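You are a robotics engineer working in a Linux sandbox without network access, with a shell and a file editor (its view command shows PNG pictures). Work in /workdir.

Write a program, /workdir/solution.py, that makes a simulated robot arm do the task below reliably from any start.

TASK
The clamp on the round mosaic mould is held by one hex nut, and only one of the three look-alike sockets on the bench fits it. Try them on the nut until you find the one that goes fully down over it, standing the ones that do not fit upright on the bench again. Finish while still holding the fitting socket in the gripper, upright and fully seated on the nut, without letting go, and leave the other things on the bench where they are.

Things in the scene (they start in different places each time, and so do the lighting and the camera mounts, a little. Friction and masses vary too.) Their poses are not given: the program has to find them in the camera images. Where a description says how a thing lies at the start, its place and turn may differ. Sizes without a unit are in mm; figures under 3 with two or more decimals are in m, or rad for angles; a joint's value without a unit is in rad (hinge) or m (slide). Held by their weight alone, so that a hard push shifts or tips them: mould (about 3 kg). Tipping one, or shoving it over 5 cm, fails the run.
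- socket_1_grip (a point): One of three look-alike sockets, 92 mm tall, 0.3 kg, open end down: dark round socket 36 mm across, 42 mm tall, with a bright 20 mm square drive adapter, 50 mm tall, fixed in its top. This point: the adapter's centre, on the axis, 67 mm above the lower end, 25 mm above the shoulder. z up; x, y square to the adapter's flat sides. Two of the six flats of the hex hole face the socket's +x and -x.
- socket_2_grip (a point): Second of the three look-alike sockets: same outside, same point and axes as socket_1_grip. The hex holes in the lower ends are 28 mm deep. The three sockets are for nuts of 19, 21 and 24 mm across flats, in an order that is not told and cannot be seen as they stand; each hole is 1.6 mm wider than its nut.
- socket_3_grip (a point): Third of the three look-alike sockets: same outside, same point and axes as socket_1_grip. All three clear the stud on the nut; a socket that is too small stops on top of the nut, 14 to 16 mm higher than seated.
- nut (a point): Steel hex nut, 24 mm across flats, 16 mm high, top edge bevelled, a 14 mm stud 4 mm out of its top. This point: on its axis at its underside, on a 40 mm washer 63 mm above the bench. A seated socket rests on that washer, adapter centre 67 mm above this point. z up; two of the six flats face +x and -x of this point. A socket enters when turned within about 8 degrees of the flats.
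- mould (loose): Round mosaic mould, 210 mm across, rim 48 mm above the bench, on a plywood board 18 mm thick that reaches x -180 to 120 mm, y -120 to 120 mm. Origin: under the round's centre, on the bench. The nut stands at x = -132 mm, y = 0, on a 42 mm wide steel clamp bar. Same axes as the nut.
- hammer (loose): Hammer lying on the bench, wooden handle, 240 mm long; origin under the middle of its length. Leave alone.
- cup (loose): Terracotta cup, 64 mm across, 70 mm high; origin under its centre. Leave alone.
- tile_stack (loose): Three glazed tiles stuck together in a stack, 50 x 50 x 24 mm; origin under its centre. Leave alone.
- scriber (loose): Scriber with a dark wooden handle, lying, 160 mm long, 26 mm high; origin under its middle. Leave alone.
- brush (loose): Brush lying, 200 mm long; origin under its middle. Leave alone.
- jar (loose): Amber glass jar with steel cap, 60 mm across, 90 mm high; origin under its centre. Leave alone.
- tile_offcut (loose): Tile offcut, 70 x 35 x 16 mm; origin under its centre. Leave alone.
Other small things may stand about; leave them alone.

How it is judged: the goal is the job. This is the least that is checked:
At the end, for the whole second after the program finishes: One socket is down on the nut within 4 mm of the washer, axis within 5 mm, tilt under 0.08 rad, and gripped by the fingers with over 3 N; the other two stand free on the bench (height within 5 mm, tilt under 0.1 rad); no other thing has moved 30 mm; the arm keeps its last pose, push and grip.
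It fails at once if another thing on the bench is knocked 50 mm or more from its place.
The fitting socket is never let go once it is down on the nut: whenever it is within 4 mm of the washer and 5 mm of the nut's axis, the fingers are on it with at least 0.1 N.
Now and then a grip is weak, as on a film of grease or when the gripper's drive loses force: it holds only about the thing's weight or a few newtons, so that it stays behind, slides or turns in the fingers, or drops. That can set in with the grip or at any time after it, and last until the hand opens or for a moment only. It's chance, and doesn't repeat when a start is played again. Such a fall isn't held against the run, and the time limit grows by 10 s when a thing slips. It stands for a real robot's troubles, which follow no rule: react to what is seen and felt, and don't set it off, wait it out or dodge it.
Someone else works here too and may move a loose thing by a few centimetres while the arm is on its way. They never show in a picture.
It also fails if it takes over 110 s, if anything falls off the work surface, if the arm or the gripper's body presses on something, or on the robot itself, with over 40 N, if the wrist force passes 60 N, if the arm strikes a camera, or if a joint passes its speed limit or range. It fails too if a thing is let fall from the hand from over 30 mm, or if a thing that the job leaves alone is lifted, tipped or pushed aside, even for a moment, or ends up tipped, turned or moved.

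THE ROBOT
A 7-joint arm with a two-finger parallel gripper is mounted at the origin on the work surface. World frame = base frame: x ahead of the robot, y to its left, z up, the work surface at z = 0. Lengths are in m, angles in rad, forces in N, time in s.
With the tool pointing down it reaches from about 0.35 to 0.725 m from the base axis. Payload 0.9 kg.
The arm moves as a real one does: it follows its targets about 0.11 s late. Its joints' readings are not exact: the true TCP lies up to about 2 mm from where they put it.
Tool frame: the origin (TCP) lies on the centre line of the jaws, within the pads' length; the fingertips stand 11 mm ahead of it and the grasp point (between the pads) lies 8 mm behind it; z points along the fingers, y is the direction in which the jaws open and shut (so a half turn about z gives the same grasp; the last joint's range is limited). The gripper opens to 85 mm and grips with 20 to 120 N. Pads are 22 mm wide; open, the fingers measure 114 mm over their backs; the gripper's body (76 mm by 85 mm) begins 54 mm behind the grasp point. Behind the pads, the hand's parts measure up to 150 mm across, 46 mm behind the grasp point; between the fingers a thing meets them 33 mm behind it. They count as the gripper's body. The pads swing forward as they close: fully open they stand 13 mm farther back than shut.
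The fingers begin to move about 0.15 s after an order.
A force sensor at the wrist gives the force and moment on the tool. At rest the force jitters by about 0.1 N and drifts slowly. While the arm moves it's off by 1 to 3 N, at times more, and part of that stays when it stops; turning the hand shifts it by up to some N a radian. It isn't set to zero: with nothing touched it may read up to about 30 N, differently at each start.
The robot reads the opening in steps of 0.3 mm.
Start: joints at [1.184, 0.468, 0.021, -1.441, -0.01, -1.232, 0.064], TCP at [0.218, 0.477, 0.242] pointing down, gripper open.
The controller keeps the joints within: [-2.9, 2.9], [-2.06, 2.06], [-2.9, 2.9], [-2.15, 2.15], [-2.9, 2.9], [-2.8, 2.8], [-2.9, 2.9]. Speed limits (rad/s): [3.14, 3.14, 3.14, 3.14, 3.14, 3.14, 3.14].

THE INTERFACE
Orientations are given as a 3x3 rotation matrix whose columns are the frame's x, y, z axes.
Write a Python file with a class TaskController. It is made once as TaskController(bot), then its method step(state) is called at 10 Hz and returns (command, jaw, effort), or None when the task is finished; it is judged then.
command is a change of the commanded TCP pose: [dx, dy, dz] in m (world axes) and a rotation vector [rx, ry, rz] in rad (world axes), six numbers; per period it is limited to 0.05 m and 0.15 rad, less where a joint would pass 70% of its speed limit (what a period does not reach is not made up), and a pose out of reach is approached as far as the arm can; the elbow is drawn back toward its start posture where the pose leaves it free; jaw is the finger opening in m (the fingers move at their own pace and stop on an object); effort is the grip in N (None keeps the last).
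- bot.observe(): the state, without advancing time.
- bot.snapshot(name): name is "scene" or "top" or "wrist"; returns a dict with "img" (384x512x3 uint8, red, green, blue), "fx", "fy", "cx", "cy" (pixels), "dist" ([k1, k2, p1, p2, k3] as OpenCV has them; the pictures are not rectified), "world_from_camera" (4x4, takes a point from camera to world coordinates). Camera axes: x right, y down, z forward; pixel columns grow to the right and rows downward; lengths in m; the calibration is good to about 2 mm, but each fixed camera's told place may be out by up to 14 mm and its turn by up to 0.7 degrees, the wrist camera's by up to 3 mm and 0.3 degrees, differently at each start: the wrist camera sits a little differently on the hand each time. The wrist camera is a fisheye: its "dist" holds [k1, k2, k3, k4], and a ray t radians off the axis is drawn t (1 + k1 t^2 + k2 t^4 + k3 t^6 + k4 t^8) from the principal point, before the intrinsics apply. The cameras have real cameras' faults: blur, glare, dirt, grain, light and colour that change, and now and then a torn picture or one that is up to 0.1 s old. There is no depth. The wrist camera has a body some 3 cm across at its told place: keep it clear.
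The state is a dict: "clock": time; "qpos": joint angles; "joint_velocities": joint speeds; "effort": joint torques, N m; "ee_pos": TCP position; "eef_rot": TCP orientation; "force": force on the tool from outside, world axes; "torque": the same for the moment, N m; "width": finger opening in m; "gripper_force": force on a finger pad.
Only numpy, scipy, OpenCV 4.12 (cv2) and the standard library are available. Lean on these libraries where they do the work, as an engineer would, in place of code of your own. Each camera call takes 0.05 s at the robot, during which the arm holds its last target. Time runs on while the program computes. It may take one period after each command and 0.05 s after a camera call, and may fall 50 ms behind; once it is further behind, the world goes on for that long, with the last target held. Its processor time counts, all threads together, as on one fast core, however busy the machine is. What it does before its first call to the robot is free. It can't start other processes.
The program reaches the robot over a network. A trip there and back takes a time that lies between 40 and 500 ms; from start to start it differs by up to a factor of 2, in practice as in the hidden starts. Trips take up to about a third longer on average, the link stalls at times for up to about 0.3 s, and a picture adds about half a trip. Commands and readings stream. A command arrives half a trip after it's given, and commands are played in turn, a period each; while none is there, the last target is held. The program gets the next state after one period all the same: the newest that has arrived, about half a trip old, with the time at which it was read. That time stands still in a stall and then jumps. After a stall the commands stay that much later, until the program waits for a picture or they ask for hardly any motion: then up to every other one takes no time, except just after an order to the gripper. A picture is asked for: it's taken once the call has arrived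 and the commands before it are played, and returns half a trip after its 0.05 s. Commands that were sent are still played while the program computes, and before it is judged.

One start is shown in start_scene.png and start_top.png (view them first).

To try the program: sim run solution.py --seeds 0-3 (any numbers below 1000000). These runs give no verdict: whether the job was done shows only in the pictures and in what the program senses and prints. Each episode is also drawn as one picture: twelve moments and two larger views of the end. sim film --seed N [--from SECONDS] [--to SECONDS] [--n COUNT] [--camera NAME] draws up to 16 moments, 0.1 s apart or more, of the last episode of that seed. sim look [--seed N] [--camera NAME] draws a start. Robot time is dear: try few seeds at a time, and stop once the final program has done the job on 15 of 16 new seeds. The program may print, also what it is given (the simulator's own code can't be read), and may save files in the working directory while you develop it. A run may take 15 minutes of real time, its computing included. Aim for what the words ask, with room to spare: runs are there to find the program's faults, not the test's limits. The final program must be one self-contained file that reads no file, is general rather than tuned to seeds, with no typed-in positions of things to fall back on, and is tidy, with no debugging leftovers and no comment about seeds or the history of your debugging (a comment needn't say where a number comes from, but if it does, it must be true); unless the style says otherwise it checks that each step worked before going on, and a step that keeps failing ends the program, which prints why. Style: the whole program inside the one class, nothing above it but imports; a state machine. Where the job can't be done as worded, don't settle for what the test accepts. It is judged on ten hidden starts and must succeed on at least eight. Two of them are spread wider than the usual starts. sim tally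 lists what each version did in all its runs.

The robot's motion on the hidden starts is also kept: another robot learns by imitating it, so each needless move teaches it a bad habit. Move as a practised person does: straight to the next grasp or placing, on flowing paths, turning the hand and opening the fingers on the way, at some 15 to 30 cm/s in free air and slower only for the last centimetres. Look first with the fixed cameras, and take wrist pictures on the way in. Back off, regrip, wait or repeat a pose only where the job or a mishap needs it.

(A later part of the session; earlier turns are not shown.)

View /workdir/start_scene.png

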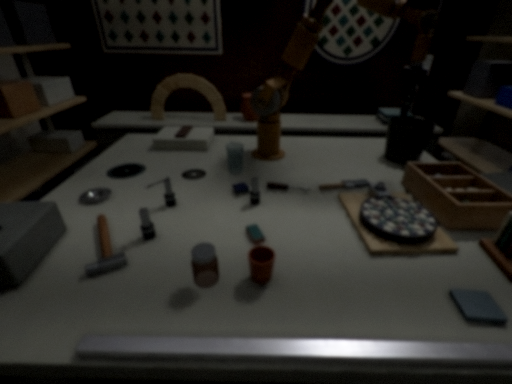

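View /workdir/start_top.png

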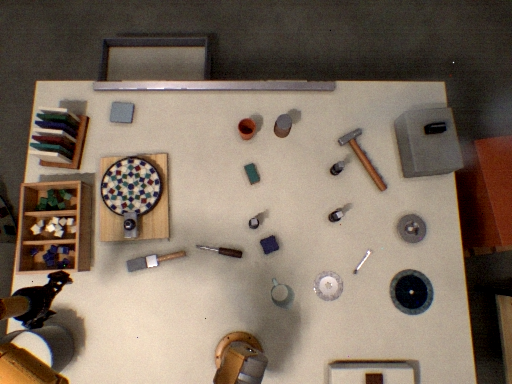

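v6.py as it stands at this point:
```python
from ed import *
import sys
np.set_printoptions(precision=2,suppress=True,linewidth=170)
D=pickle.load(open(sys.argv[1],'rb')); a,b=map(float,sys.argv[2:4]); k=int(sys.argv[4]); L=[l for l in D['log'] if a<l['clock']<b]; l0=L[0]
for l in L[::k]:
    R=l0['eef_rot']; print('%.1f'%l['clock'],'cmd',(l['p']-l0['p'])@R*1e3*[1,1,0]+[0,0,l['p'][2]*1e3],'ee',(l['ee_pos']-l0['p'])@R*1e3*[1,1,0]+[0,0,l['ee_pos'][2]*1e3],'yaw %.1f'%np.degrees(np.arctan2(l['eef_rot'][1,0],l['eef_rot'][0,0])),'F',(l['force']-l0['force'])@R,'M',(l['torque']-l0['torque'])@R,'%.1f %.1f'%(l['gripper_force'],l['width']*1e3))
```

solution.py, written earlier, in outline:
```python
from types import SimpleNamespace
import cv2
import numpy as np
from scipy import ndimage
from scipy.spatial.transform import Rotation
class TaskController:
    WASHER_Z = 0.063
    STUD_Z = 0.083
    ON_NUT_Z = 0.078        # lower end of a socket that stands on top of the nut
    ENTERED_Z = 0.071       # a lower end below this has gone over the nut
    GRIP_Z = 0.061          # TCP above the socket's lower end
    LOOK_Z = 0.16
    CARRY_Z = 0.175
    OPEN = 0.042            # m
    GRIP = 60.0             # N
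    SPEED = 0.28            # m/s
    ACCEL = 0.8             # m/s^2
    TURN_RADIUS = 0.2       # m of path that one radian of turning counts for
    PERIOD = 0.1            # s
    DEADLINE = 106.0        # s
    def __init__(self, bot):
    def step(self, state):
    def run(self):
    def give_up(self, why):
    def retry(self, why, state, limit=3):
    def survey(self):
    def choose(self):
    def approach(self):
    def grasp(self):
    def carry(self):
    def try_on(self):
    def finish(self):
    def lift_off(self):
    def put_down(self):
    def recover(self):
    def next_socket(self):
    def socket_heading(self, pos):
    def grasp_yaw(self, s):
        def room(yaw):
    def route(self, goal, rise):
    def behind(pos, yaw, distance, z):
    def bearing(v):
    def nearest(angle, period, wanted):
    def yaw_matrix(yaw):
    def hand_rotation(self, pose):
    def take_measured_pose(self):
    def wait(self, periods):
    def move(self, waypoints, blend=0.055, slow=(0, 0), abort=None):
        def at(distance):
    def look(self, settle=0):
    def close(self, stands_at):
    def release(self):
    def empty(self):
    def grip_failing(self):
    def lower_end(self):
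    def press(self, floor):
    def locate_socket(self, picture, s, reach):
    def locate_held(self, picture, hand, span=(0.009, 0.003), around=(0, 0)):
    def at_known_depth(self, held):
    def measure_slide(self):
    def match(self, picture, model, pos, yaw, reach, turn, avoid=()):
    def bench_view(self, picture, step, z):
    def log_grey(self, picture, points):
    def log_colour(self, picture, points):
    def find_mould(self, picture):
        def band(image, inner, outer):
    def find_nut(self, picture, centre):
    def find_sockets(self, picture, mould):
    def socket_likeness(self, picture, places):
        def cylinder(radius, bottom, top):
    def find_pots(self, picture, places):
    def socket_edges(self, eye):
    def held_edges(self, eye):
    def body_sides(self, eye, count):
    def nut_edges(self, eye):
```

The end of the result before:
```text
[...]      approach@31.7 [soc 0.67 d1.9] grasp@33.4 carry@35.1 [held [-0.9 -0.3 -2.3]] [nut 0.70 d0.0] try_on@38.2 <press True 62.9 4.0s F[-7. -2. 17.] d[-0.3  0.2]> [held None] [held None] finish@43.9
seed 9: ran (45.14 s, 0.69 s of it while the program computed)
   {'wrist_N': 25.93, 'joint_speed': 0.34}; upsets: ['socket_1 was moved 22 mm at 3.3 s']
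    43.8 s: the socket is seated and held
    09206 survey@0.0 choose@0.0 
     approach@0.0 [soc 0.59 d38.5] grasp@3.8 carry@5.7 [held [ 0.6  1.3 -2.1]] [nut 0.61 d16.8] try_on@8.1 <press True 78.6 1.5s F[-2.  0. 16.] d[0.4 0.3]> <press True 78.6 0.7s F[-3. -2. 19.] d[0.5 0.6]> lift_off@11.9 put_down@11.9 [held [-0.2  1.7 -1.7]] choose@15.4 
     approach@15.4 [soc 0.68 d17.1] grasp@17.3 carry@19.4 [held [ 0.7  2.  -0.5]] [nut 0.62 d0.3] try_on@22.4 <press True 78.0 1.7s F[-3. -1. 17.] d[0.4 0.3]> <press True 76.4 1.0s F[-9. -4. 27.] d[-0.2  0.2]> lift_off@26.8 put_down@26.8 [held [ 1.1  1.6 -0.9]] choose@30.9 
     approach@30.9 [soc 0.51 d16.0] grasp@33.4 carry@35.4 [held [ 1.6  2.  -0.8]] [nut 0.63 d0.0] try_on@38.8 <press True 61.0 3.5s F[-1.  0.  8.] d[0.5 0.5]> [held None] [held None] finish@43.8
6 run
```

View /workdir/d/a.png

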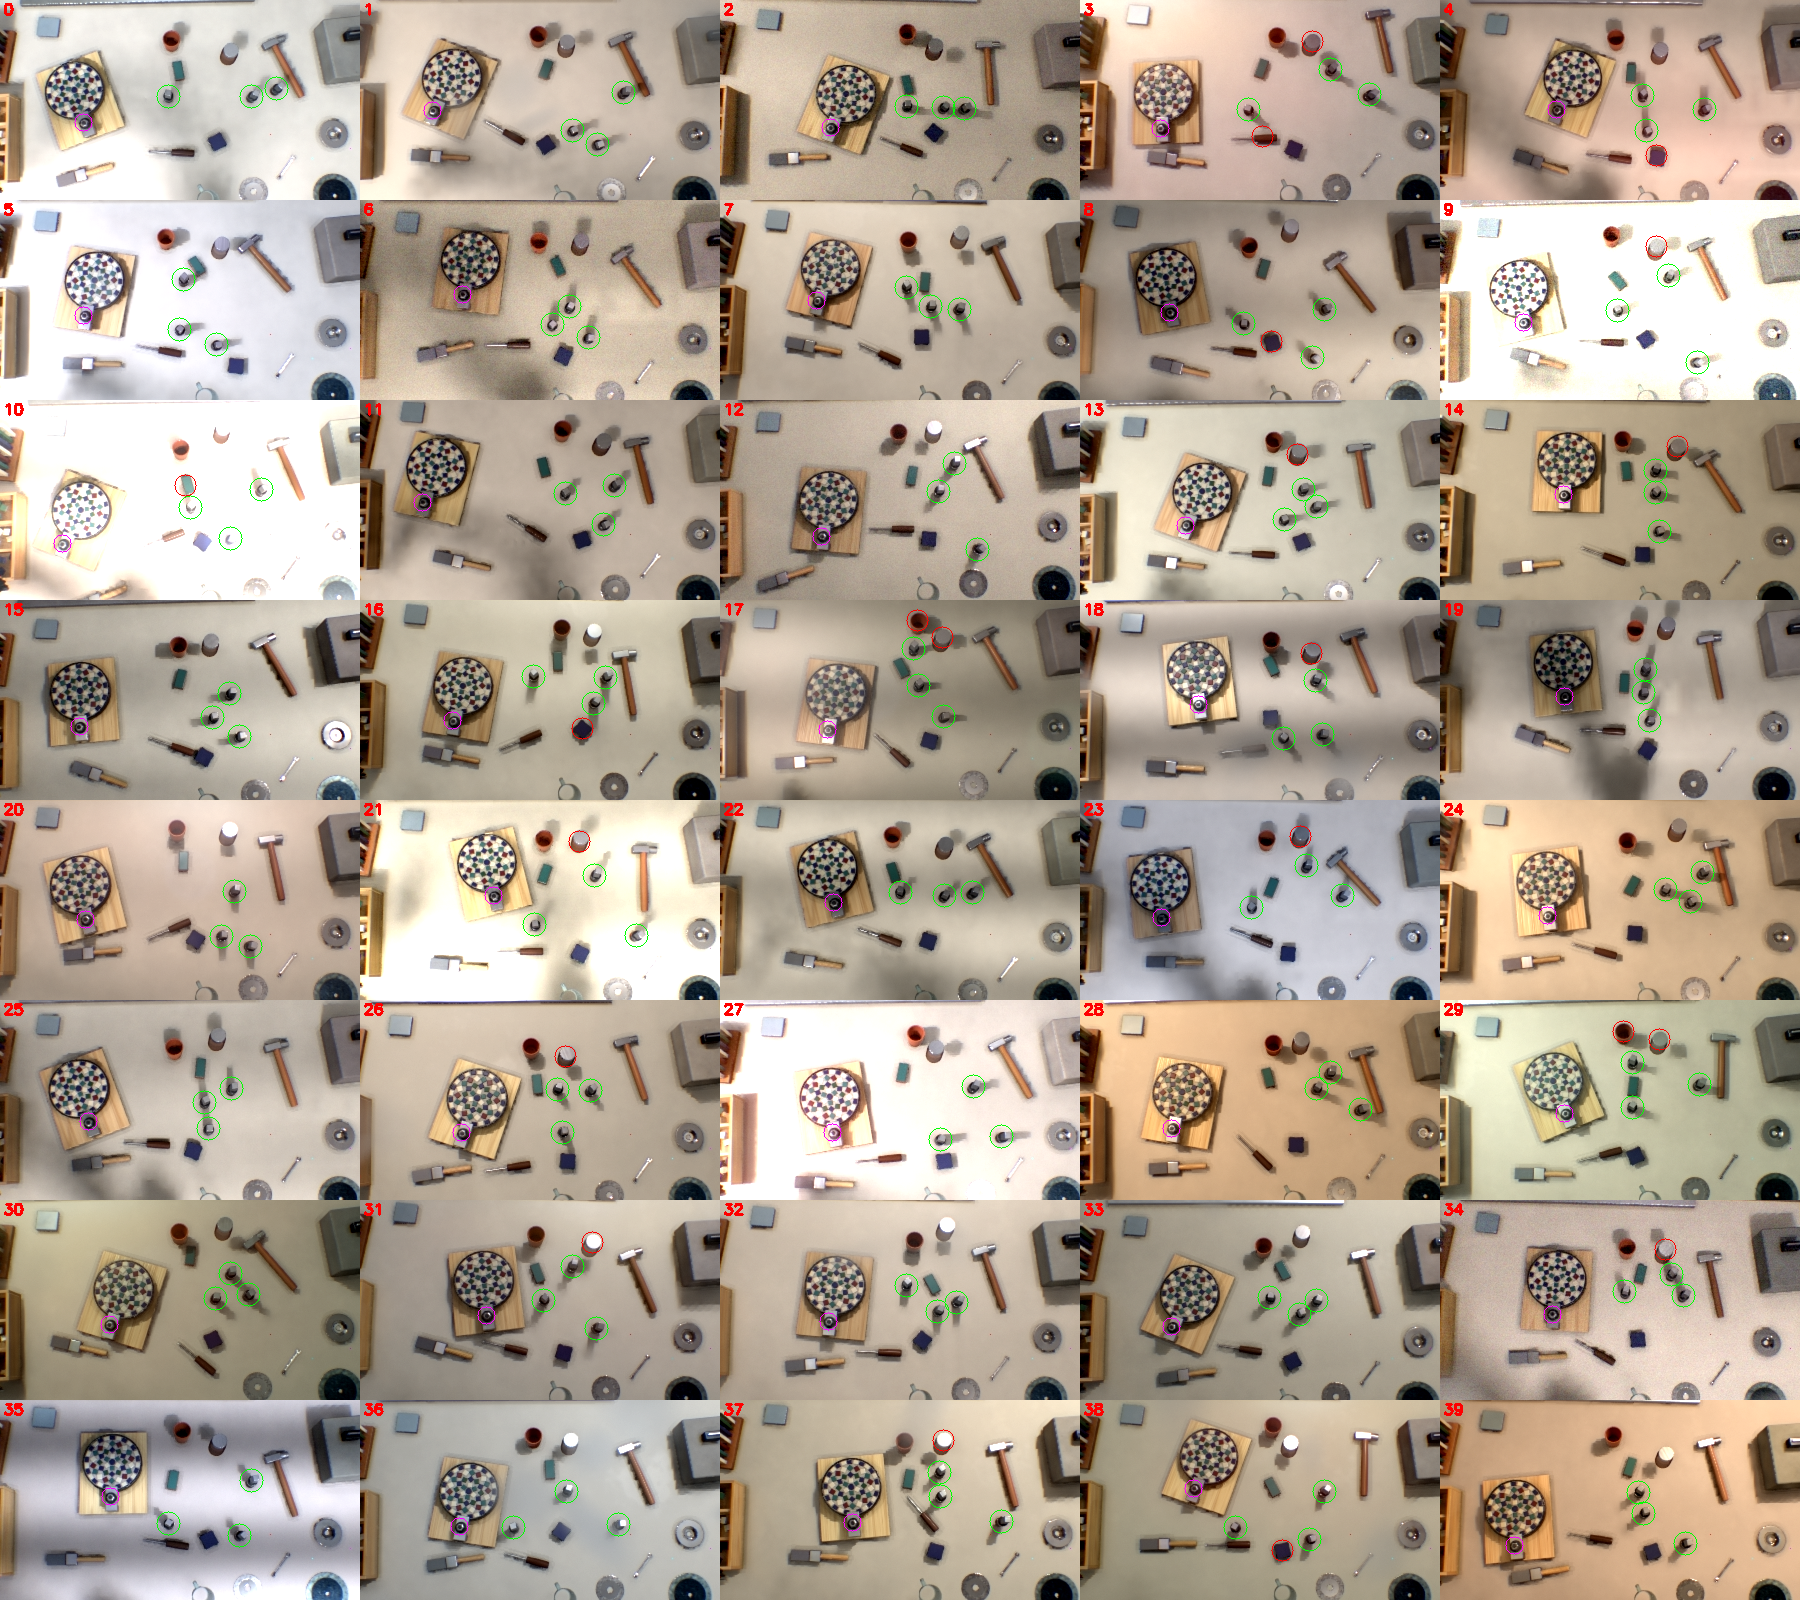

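```bash
cd /workdir; cat > t2.py <<'E'
import pickle,glob,time,cv2,numpy as np
from solution import TaskController as T
c=T(None); c.mount=np.load('d/M.npy'); A=[];B=[]
def cr(p,u,v,h,S=300):
    a=p['img'][v-h:v+h,u-h:u+h,::-1].astype(np.float32); a=255*(a/np.percentile(a,99)).clip(0,1)**.6
    return cv2.resize(a.astype(np.uint8),(S,S),interpolation=cv2.INTER_CUBIC)
for f in sorted(glob.glob('d/r_*.pkl')):
    D=pickle.load(open(f,'rb'))
    A.append(cr([p for p in D['pics'] if p['tag']=='try_on'][0],236,255,65))
    for p in D['pics']:
        if p['tag']=='approach':
            pos=p['pose'][:3]*[1,1,0]; q,y,s=c.match(p,c.socket_edges,pos,0,.055,.78); u,v=c.project(p,q+[0,0,.06]).astype(int); a=cr(p,u,v,40)
            for w in c.project(p,c.placed(c.socket_edges,p['world_from_camera'][:3,3],q,y)[:,:3]): cv2.circle(a,tuple(((w-[u-40,v-40]+.5)*3.75).astype(int).tolist()),1,(0,255,0),-1)
            cv2.putText(a,'%.2f'%s,(3,20),0,.7,(0,0,255),2); B.append((s,a))
B=[b for s,b in sorted(B,key=lambda x:x[0])]
cv2.imwrite('d/a.png',np.vstack([np.hstack(A[:6]),np.hstack(B[:6]),np.hstack(B[6:12])]))
E
python3 t2.py; python3 v6.py d/r_09206.pkl 39 44 1;  python3 v6.py d/r_04109.pkl 8 13 1
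```

View /workdir/d/a.png

```text
39.1 cmd [  0.     0.   159.78] ee [-40.18   1.9  175.46] yaw 73.4 F [0. 0. 0.] M [0. 0. 0.] 55.9 19.4
39.2 cmd [  7.14  -0.29 153.75] ee [-36.28   2.01 174.24] yaw 73.3 F [-0.15  0.11  0.34] M [-0.01 -0.03 -0.01] 55.9 19.4
39.3 cmd [  7.85  -0.32 149.64] ee [-25.53   1.42 170.58] yaw 73.1 F [-0.52 -0.07  1.2 ] M [-0.01 -0.03 -0.01] 55.9 19.4
39.4 cmd [  7.85  -0.32 146.14] ee [-11.85   0.09 165.52] yaw 73.0 F [ 0.95 -0.9  -0.23] M [0.01 0.04 0.  ] 55.9 19.4
39.5 cmd [  7.85  -0.32 144.37] ee [  0.98  -1.03 159.18] yaw 73.0 F [ 1.05 -0.61  1.48] M [-0.    0.12 -0.01] 55.9 19.4
39.6 cmd [  7.85  -0.32 144.37] ee [  7.2   -1.62 152.81] yaw 72.9 F [0.58 0.81 0.88] M [ 0.    0.1  -0.01] 55.9 19.4
39.7 cmd [  7.85  -0.32 144.37] ee [  8.04  -0.71 149.83] yaw 72.9 F [-0.74 -0.62  0.53] M [ 0.01  0.03 -0.01] 55.9 19.4
39.8 cmd [  7.85  -0.32 144.12] ee [  8.46   1.35 147.62] yaw 72.7 F [-0.76 -0.38  0.94] M [-0.01  0.03 -0.  ] 55.9 19.4
39.9 cmd [  7.85  -0.32 142.9 ] ee [  8.53   1.43 146.4 ] yaw 72.7 F [-0.27 -0.38  0.57] M [-0.01  0.04 -0.01] 55.9 19.4
40.0 cmd [  7.85  -0.32 142.19] ee [  8.32   0.73 145.69] yaw 72.8 F [-0.   -0.22  0.36] M [-0.01  0.03 -0.  ] 55.9 19.4
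40.1 cmd [  7.85  -0.32 141.88] ee [  8.18   0.38 145.38] yaw 72.8 F [-0.16  0.03  0.2 ] M [-0.01  0.03 -0.01] 55.9 19.4
40.2 cmd [  7.85  -0.32 141.25] ee [  8.17   0.13 144.75] yaw 72.8 F [-0.48 -0.57  0.47] M [-0.01  0.03  0.  ] 55.9 19.4
40.3 cmd [  7.85  -0.32 140.2 ] ee [  8.23   0.07 143.7 ] yaw 72.8 F [-0.28 -0.09  0.03] M [-0.    0.03 -0.01] 55.9 19.4
40.4 cmd [  7.84  -0.33 139.38] ee [  8.19  -0.04 142.88] yaw 72.8 F [-0.16  0.02 -0.22] M [-0.    0.02 -0.01] 55.9 19.4
40.5 cmd [  7.84  -0.33 138.77] ee [  8.08  -0.17 142.27] yaw 72.8 F [-0.42 -0.19 -0.04] M [-0.01  0.02 -0.  ] 55.9 19.4
40.6 cmd [  7.84  -0.33 138.08] ee [  8.09  -0.17 141.58] yaw 72.8 F [-0.27  0.22  0.23] M [-0.    0.02 -0.01] 55.9 19.4
40.7 cmd [  7.84  -0.33 137.28] ee [  8.16  -0.15 140.78] yaw 72.8 F [-0.47  0.24  0.61] M [-0.01  0.03 -0.  ] 55.9 19.4
40.8 cmd [  7.84  -0.33 136.52] ee [  8.2   -0.1  140.02] yaw 72.8 F [-0.31 -0.01  0.15] M [-0.01  0.03 -0.  ] 55.9 19.4
40.9 cmd [  7.84  -0.33 135.82] ee [  8.15  -0.16 139.32] yaw 72.8 F [-0.34  0.02  0.92] M [-0.01  0.04 -0.  ] 55.9 19.4
41.0 cmd [  7.84  -0.33 135.06] ee [  8.06  -0.27 138.56] yaw 72.8 F [-0.48 -0.07  0.19] M [-0.01  0.03 -0.01] 55.9 19.4
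41.1 cmd [  7.84  -0.33 134.2 ] ee [  8.08  -0.25 137.7 ] yaw 72.8 F [-0.13 -0.23  0.26] M [-0.01  0.01 -0.01] 55.9 19.4
41.2 cmd [  7.84  -0.33 133.46] ee [  8.07  -0.24 136.96] yaw 72.8 F [-0.09  0.03 -0.21] M [-0.01  0.03 -0.01] 55.9 19.4
41.3 cmd [  7.84  -0.33 132.75] ee [  8.1   -0.24 136.25] yaw 72.8 F [-0.33 -0.12  0.26] M [-0.01  0.03  0.  ] 55.9 19.4
41.4 cmd [  7.84  -0.33 132.01] ee [  8.09  -0.23 135.51] yaw 72.8 F [-0.04 -0.17  0.44] M [-0.01  0.03 -0.  ] 55.9 19.4
41.5 cmd [  7.84  -0.33 130.01] ee [  8.1   -0.21 134.79] yaw 72.8 F [-0.25  0.14  0.22] M [-0.01  0.03 -0.  ] 55.9 19.4
41.6 cmd [  7.83  -0.33 128.01] ee [  8.09  -0.22 133.98] yaw 72.8 F [-0.28  0.04  0.25] M [-0.01  0.03 -0.  ] 55.9 19.4
41.7 cmd [  7.83  -0.33 126.01] ee [  8.08  -0.22 133.27] yaw 72.8 F [-0.62 -0.12  0.39] M [-0.01  0.03 -0.01] 55.9 19.4
41.8 cmd [  7.83  -0.33 124.87] ee [  8.11  -0.14 132.34] yaw 72.8 F [0.14 0.17 0.23] M [-0.    0.02  0.  ] 55.9 19.4
41.9 cmd [  7.83  -0.33 124.87] ee [  8.15  -0.16 130.73] yaw 72.8 F [-0.28  0.48 -0.3 ] M [-0.01  0.02 -0.01] 55.9 19.4
42.0 cmd [  7.83  -0.33 124.87] ee [  8.08  -0.25 128.48] yaw 72.8 F [-0.7  -0.1  -0.19] M [-0.01  0.02 -0.01] 55.9 19.4
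42.1 cmd [  7.83  -0.33 123.21] ee [  8.07  -0.27 126.71] yaw 72.8 F [-0.4  -0.14  0.53] M [-0.01  0.03 -0.  ] 55.9 19.4
42.2 cmd [  7.83  -0.33 122.  ] ee [  8.   -0.3 125.5] yaw 72.8 F [-0.23 -0.18  0.34] M [-0.01  0.02 -0.01] 55.9 19.4
42.3 cmd [  7.83  -0.33 121.79] ee [  7.91  -0.32 125.29] yaw 72.8 F [-0.15  0.12 -0.04] M [-0.01  0.02 -0.01] 55.9 19.4
42.4 cmd [  7.83  -0.33 121.52] ee [  7.95  -0.33 125.02] yaw 72.8 F [-0.13 -0.26  0.15] M [-0.    0.02 -0.  ] 55.9 19.4
42.5 cmd [  7.81  -0.35 121.5 ] ee [  8.02  -0.01 124.73] yaw 72.8 F [-1.33 -1.09 -8.23] M [ 0.25 -0.13 -0.01] 55.9 19.4
42.6 cmd [  7.77  -0.42 121.46] ee [  8.35   0.09 123.89] yaw 72.8 F [-1.25 -2.15 -7.81] M [ 0.36 -0.15 -0.01] 55.9 19.4
42.7 cmd [  7.75  -0.46 121.42] ee [  8.48   0.08 123.38] yaw 72.8 F [-1.1  -1.68 -7.75] M [ 0.32 -0.11 -0.  ] 55.9 19.4
42.8 cmd [  7.74  -0.49 121.39] ee [  8.54   0.08 123.15] yaw 72.8 F [-0.9  -1.6  -7.83] M [ 0.28 -0.07 -0.  ] 55.9 19.4
42.9 cmd [  7.74  -0.49 121.34] ee [  8.53   0.04 123.02] yaw 72.8 F [-0.65 -1.1  -7.62] M [ 0.22 -0.02 -0.01] 55.9 19.4
43.0 cmd [  7.74  -0.49 121.31] ee [  8.5    0.01 122.95] yaw 72.8 F [-0.34 -0.99 -7.86] M [ 0.18  0.02 -0.  ] 55.9 19.4
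43.1 cmd [  7.74  -0.49 121.31] ee [  8.48   0.02 122.9 ] yaw 72.8 F [-0.16 -0.58 -7.87] M [0.13 0.06 0.01] 55.9 19.4
8.1 cmd [  0.     0.   145.79] ee [-17.96  -0.75 163.34] yaw 49.8 F [0. 0. 0.] M [0. 0. 0.] 58.9 19.4
8.2 cmd [ -0.    -0.   143.81] ee [ -5.64  -0.53 157.49] yaw 50.5 F [ 0.08 -2.12  0.38] M [-0.02  0.05 -0.02] 58.9 19.4
8.3 cmd [ -0.    -0.   143.81] ee [ -1.45  -0.69 151.7 ] yaw 50.8 F [-0.04 -2.05 -0.67] M [-0.   -0.04 -0.01] 58.9 19.4
8.4 cmd [ -0.    -0.   143.81] ee [  0.46   0.05 148.54] yaw 50.9 F [-0.5  -1.63  0.54] M [-0.04 -0.03 -0.02] 58.9 19.4
8.5 cmd [ -0.01  -0.   143.47] ee [  1.56   0.48 146.97] yaw 50.9 F [-0.3  -1.72 -0.21] M [-0.02 -0.02  0.  ] 58.9 19.4
8.6 cmd [ -0.01  -0.   141.89] ee [  0.9    0.17 145.39] yaw 50.9 F [-0.53 -1.88 -0.59] M [-0.01 -0.08 -0.01] 58.9 19.4
8.7 cmd [ -0.01  -0.   141.57] ee [  0.84  -0.11 145.07] yaw 50.9 F [-0.7  -1.32 -0.61] M [-0.01 -0.06 -0.01] 58.9 19.4
8.8 cmd [ -0.01  -0.   141.13] ee [  0.77  -0.25 144.63] yaw 51.0 F [-0.67 -1.84 -0.75] M [-0.   -0.08 -0.01] 58.9 19.4
8.9 cmd [ -0.01  -0.   139.97] ee [  0.71  -0.32 143.47] yaw 51.0 F [-0.87 -1.59 -0.36] M [-0.03 -0.08 -0.03] 58.9 19.4
9.0 cmd [ -0.02  -0.   138.86] ee [  0.5   -0.52 142.36] yaw 51.0 F [-1.17 -1.77 -0.41] M [-0.02 -0.08 -0.02] 58.9 19.4
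9.1 cmd [ -0.02  -0.   138.42] ee [  0.53  -0.52 141.92] yaw 51.0 F [-1.21 -2.08 -0.66] M [-0.01 -0.06 -0.  ] 58.9 19.4
9.2 cmd [ -0.02  -0.   137.69] ee [  0.61  -0.55 141.19] yaw 51.0 F [-0.86 -1.58 -0.74] M [-0.01 -0.05 -0.01] 58.9 19.4
9.3 cmd [ -0.02  -0.   136.51] ee [  0.58  -0.66 140.01] yaw 51.0 F [-0.95 -1.66 -0.85] M [ 0.   -0.07 -0.01] 58.9 19.4
9.4 cmd [ -0.02  -0.   135.77] ee [  0.55  -0.55 139.27] yaw 51.0 F [-0.84 -1.26 -1.02] M [-0.12 -0.09 -0.02] 58.9 19.4
9.5 cmd [ -0.02  -0.   135.27] ee [  0.64  -0.36 138.77] yaw 51.1 F [-1.47 -0.78 -2.14] M [-0.24 -0.16 -0.02] 59.0 19.4
9.6 cmd [ -0.02  -0.   135.16] ee [  0.62   0.01 138.14] yaw 51.0 F [-1.91 -0.84 -5.7 ] M [-0.15 -0.28 -0.01] 59.2 19.4
9.7 cmd [ -0.02  -0.   135.18] ee [  0.66   0.18 137.78] yaw 51.0 F [-2.19 -2.05 -9.84] M [ 0.1  -0.48 -0.  ] 60.0 19.4
9.8 cmd [ -0.02  -0.   135.01] ee [  0.59   0.18 137.08] yaw 51.0 F [-1.82 -1.1  -3.9 ] M [-0.15 -0.28 -0.  ] 59.2 19.4
9.9 cmd [ -0.02  -0.   134.92] ee [  0.51   0.15 136.13] yaw 51.0 F [-1.36 -1.41 -6.31] M [-0.16 -0.24 -0.01] 59.5 19.4
10.0 cmd [ -0.02  -0.   134.82] ee [  0.5    0.17 136.1 ] yaw 50.9 F [-1.56 -1.08 -6.26] M [-0.19 -0.24 -0.03] 59.5 19.4
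10.1 cmd [ -0.02  -0.   134.74] ee [  0.51   0.19 136.06] yaw 50.9 F [-1.73 -1.17 -6.71] M [-0.17 -0.31 -0.02] 59.5 19.4
10.2 cmd [  0.45   0.15 137.65] ee [  0.5    0.16 135.96] yaw 50.9 F [-1.71 -0.88 -6.81] M [-0.22 -0.29 -0.02] 59.6 19.4
10.3 cmd [  0.5    0.17 137.96] ee [  0.49   0.16 135.69] yaw 50.9 F [-1.57 -0.73 -7.5 ] M [-0.27 -0.27 -0.03] 59.7 19.4
10.4 cmd [  0.5    0.17 137.96] ee [  0.5    0.19 135.63] yaw 50.9 F [-1.61 -0.78 -7.47] M [-0.24 -0.27 -0.03] 59.8 19.4
10.5 cmd [  0.5    0.17 137.96] ee [  0.41   0.15 135.62] yaw 50.7 F [ 0.41 -0.2  -5.81] M [-0.46  0.14 -0.07] 59.5 19.4
10.6 cmd [  0.5    0.17 137.96] ee [  0.26   0.16 135.86] yaw 49.2 F [1.88 0.89 3.5 ] M [-0.76  0.61 -0.09] 58.7 19.4
10.7 cmd [  0.5    0.17 137.96] ee [  0.23   0.36 136.25] yaw 45.6 F [ 1.04 -0.2   1.5 ] M [-0.53  0.56 -0.03] 59.0 19.4
10.8 cmd [  0.5    0.17 137.96] ee [  0.19   0.58 136.6 ] yaw 39.5 F [2.66 0.48 0.97] M [-0.5   0.46  0.07] 59.2 19.4
10.9 cmd [  0.5    0.17 137.96] ee [  0.14   0.78 136.73] yaw 33.5 F [ 0.36 -0.86 -0.76] M [-0.49  0.36  0.11] 59.3 19.4
11.0 cmd [  0.55   0.21 135.96] ee [ -0.02   0.7  136.64] yaw 27.4 F [ 0.91 -0.06 -0.97] M [-0.47  0.28  0.16] 59.3 19.4
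11.1 cmd [  0.62   0.27 133.96] ee [ -0.2    0.59 136.5 ] yaw 23.6 F [ 1.55  0.1  -0.49] M [-0.46  0.25  0.21] 59.3 19.4
11.2 cmd [  0.67   0.34 132.98] ee [ -0.18   0.54 136.48] yaw 21.7 F [ 0.78  0.64 -0.2 ] M [-0.5   0.23  0.21] 59.3 19.4
11.3 cmd [  0.73   0.41 132.67] ee [ -0.2    0.52 136.17] yaw 21.1 F [ 1.05  0.37 -0.65] M [-0.62  0.25  0.23] 59.3 19.4
11.4 cmd [  0.73   0.41 132.02] ee [  0.03   0.56 135.52] yaw 20.9 F [ 0.17 -0.7  -0.39] M [-0.3   0.02  0.23] 59.3 19.4
11.5 cmd [  0.68   0.49 131.04] ee [  0.54   0.51 134.54] yaw 20.9 F [-2.31  0.88 -0.6 ] M [-0.74 -0.55  0.22] 59.3 19.4
11.6 cmd [  0.62   0.6  129.04] ee [  0.71   0.58 133.7 ] yaw 20.9 F [-2.25  1.51 -1.02] M [-0.88 -0.59  0.23] 59.3 19.4
11.7 cmd [  0.54   0.75 127.04] ee [  0.75   0.66 132.87] yaw 20.9 F [-2.84  2.14 -1.31] M [-0.92 -0.62  0.23] 59.3 19.4
11.8 cmd [  0.43   0.89 125.04] ee [  0.83   0.69 132.11] yaw 20.9 F [-3.49  1.86 -1.09] M [-0.92 -0.64  0.22] 59.3 19.4
11.9 cmd [  0.33   1.05 124.31] ee [  0.86   0.77 130.67] yaw 20.9 F [-3.28  2.47 -1.07] M [-0.92 -0.65  0.24] 59.3 19.4
12.0 cmd [  0.25   1.2  124.31] ee [  0.83   0.75 128.75] yaw 20.9 F [-2.67  2.28 -1.11] M [-0.9  -0.61  0.23] 59.3 19.4
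12.1 cmd [  0.21   1.36 122.97] ee [  0.79   0.78 126.47] yaw 20.9 F [-1.94  2.39 -1.13] M [-0.88 -0.57  0.23] 59.3 19.4
12.2 cmd [  0.15   1.49 121.66] ee [  0.72   0.77 125.16] yaw 20.9 F [-2.2   1.85 -1.19] M [-0.79 -0.52  0.24] 59.3 19.4
12.3 cmd [  0.1    1.57 121.23] ee [  0.75   0.76 124.73] yaw 20.9 F [-2.25  0.87 -0.96] M [-0.71 -0.52  0.23] 59.3 19.4
12.4 cmd [ -0.     1.61 121.25] ee [  0.88   0.92 124.5 ] yaw 20.9 F [ -3.9   -0.56 -10.05] M [-0.32 -0.88  0.24] 60.4 19.4
12.5 cmd [ -0.26   1.54 121.62] ee [  1.04   1.   124.47] yaw 21.0 F [ -6.75  -3.33 -21.69] M [ 0.23 -1.48  0.25] 62.0 19.4
12.6 cmd [ -0.6    1.4  122.12] ee [  1.1    1.06 124.41] yaw 21.0 F [ -8.67  -4.84 -29.13] M [ 0.58 -1.93  0.25] 63.0 19.4
12.7 cmd [ -0.6    1.4  122.12] ee [  1.17   1.12 124.37] yaw 21.0 F [-10.71  -6.15 -34.06] M [ 0.86 -2.34  0.26] 63.8 19.4
```

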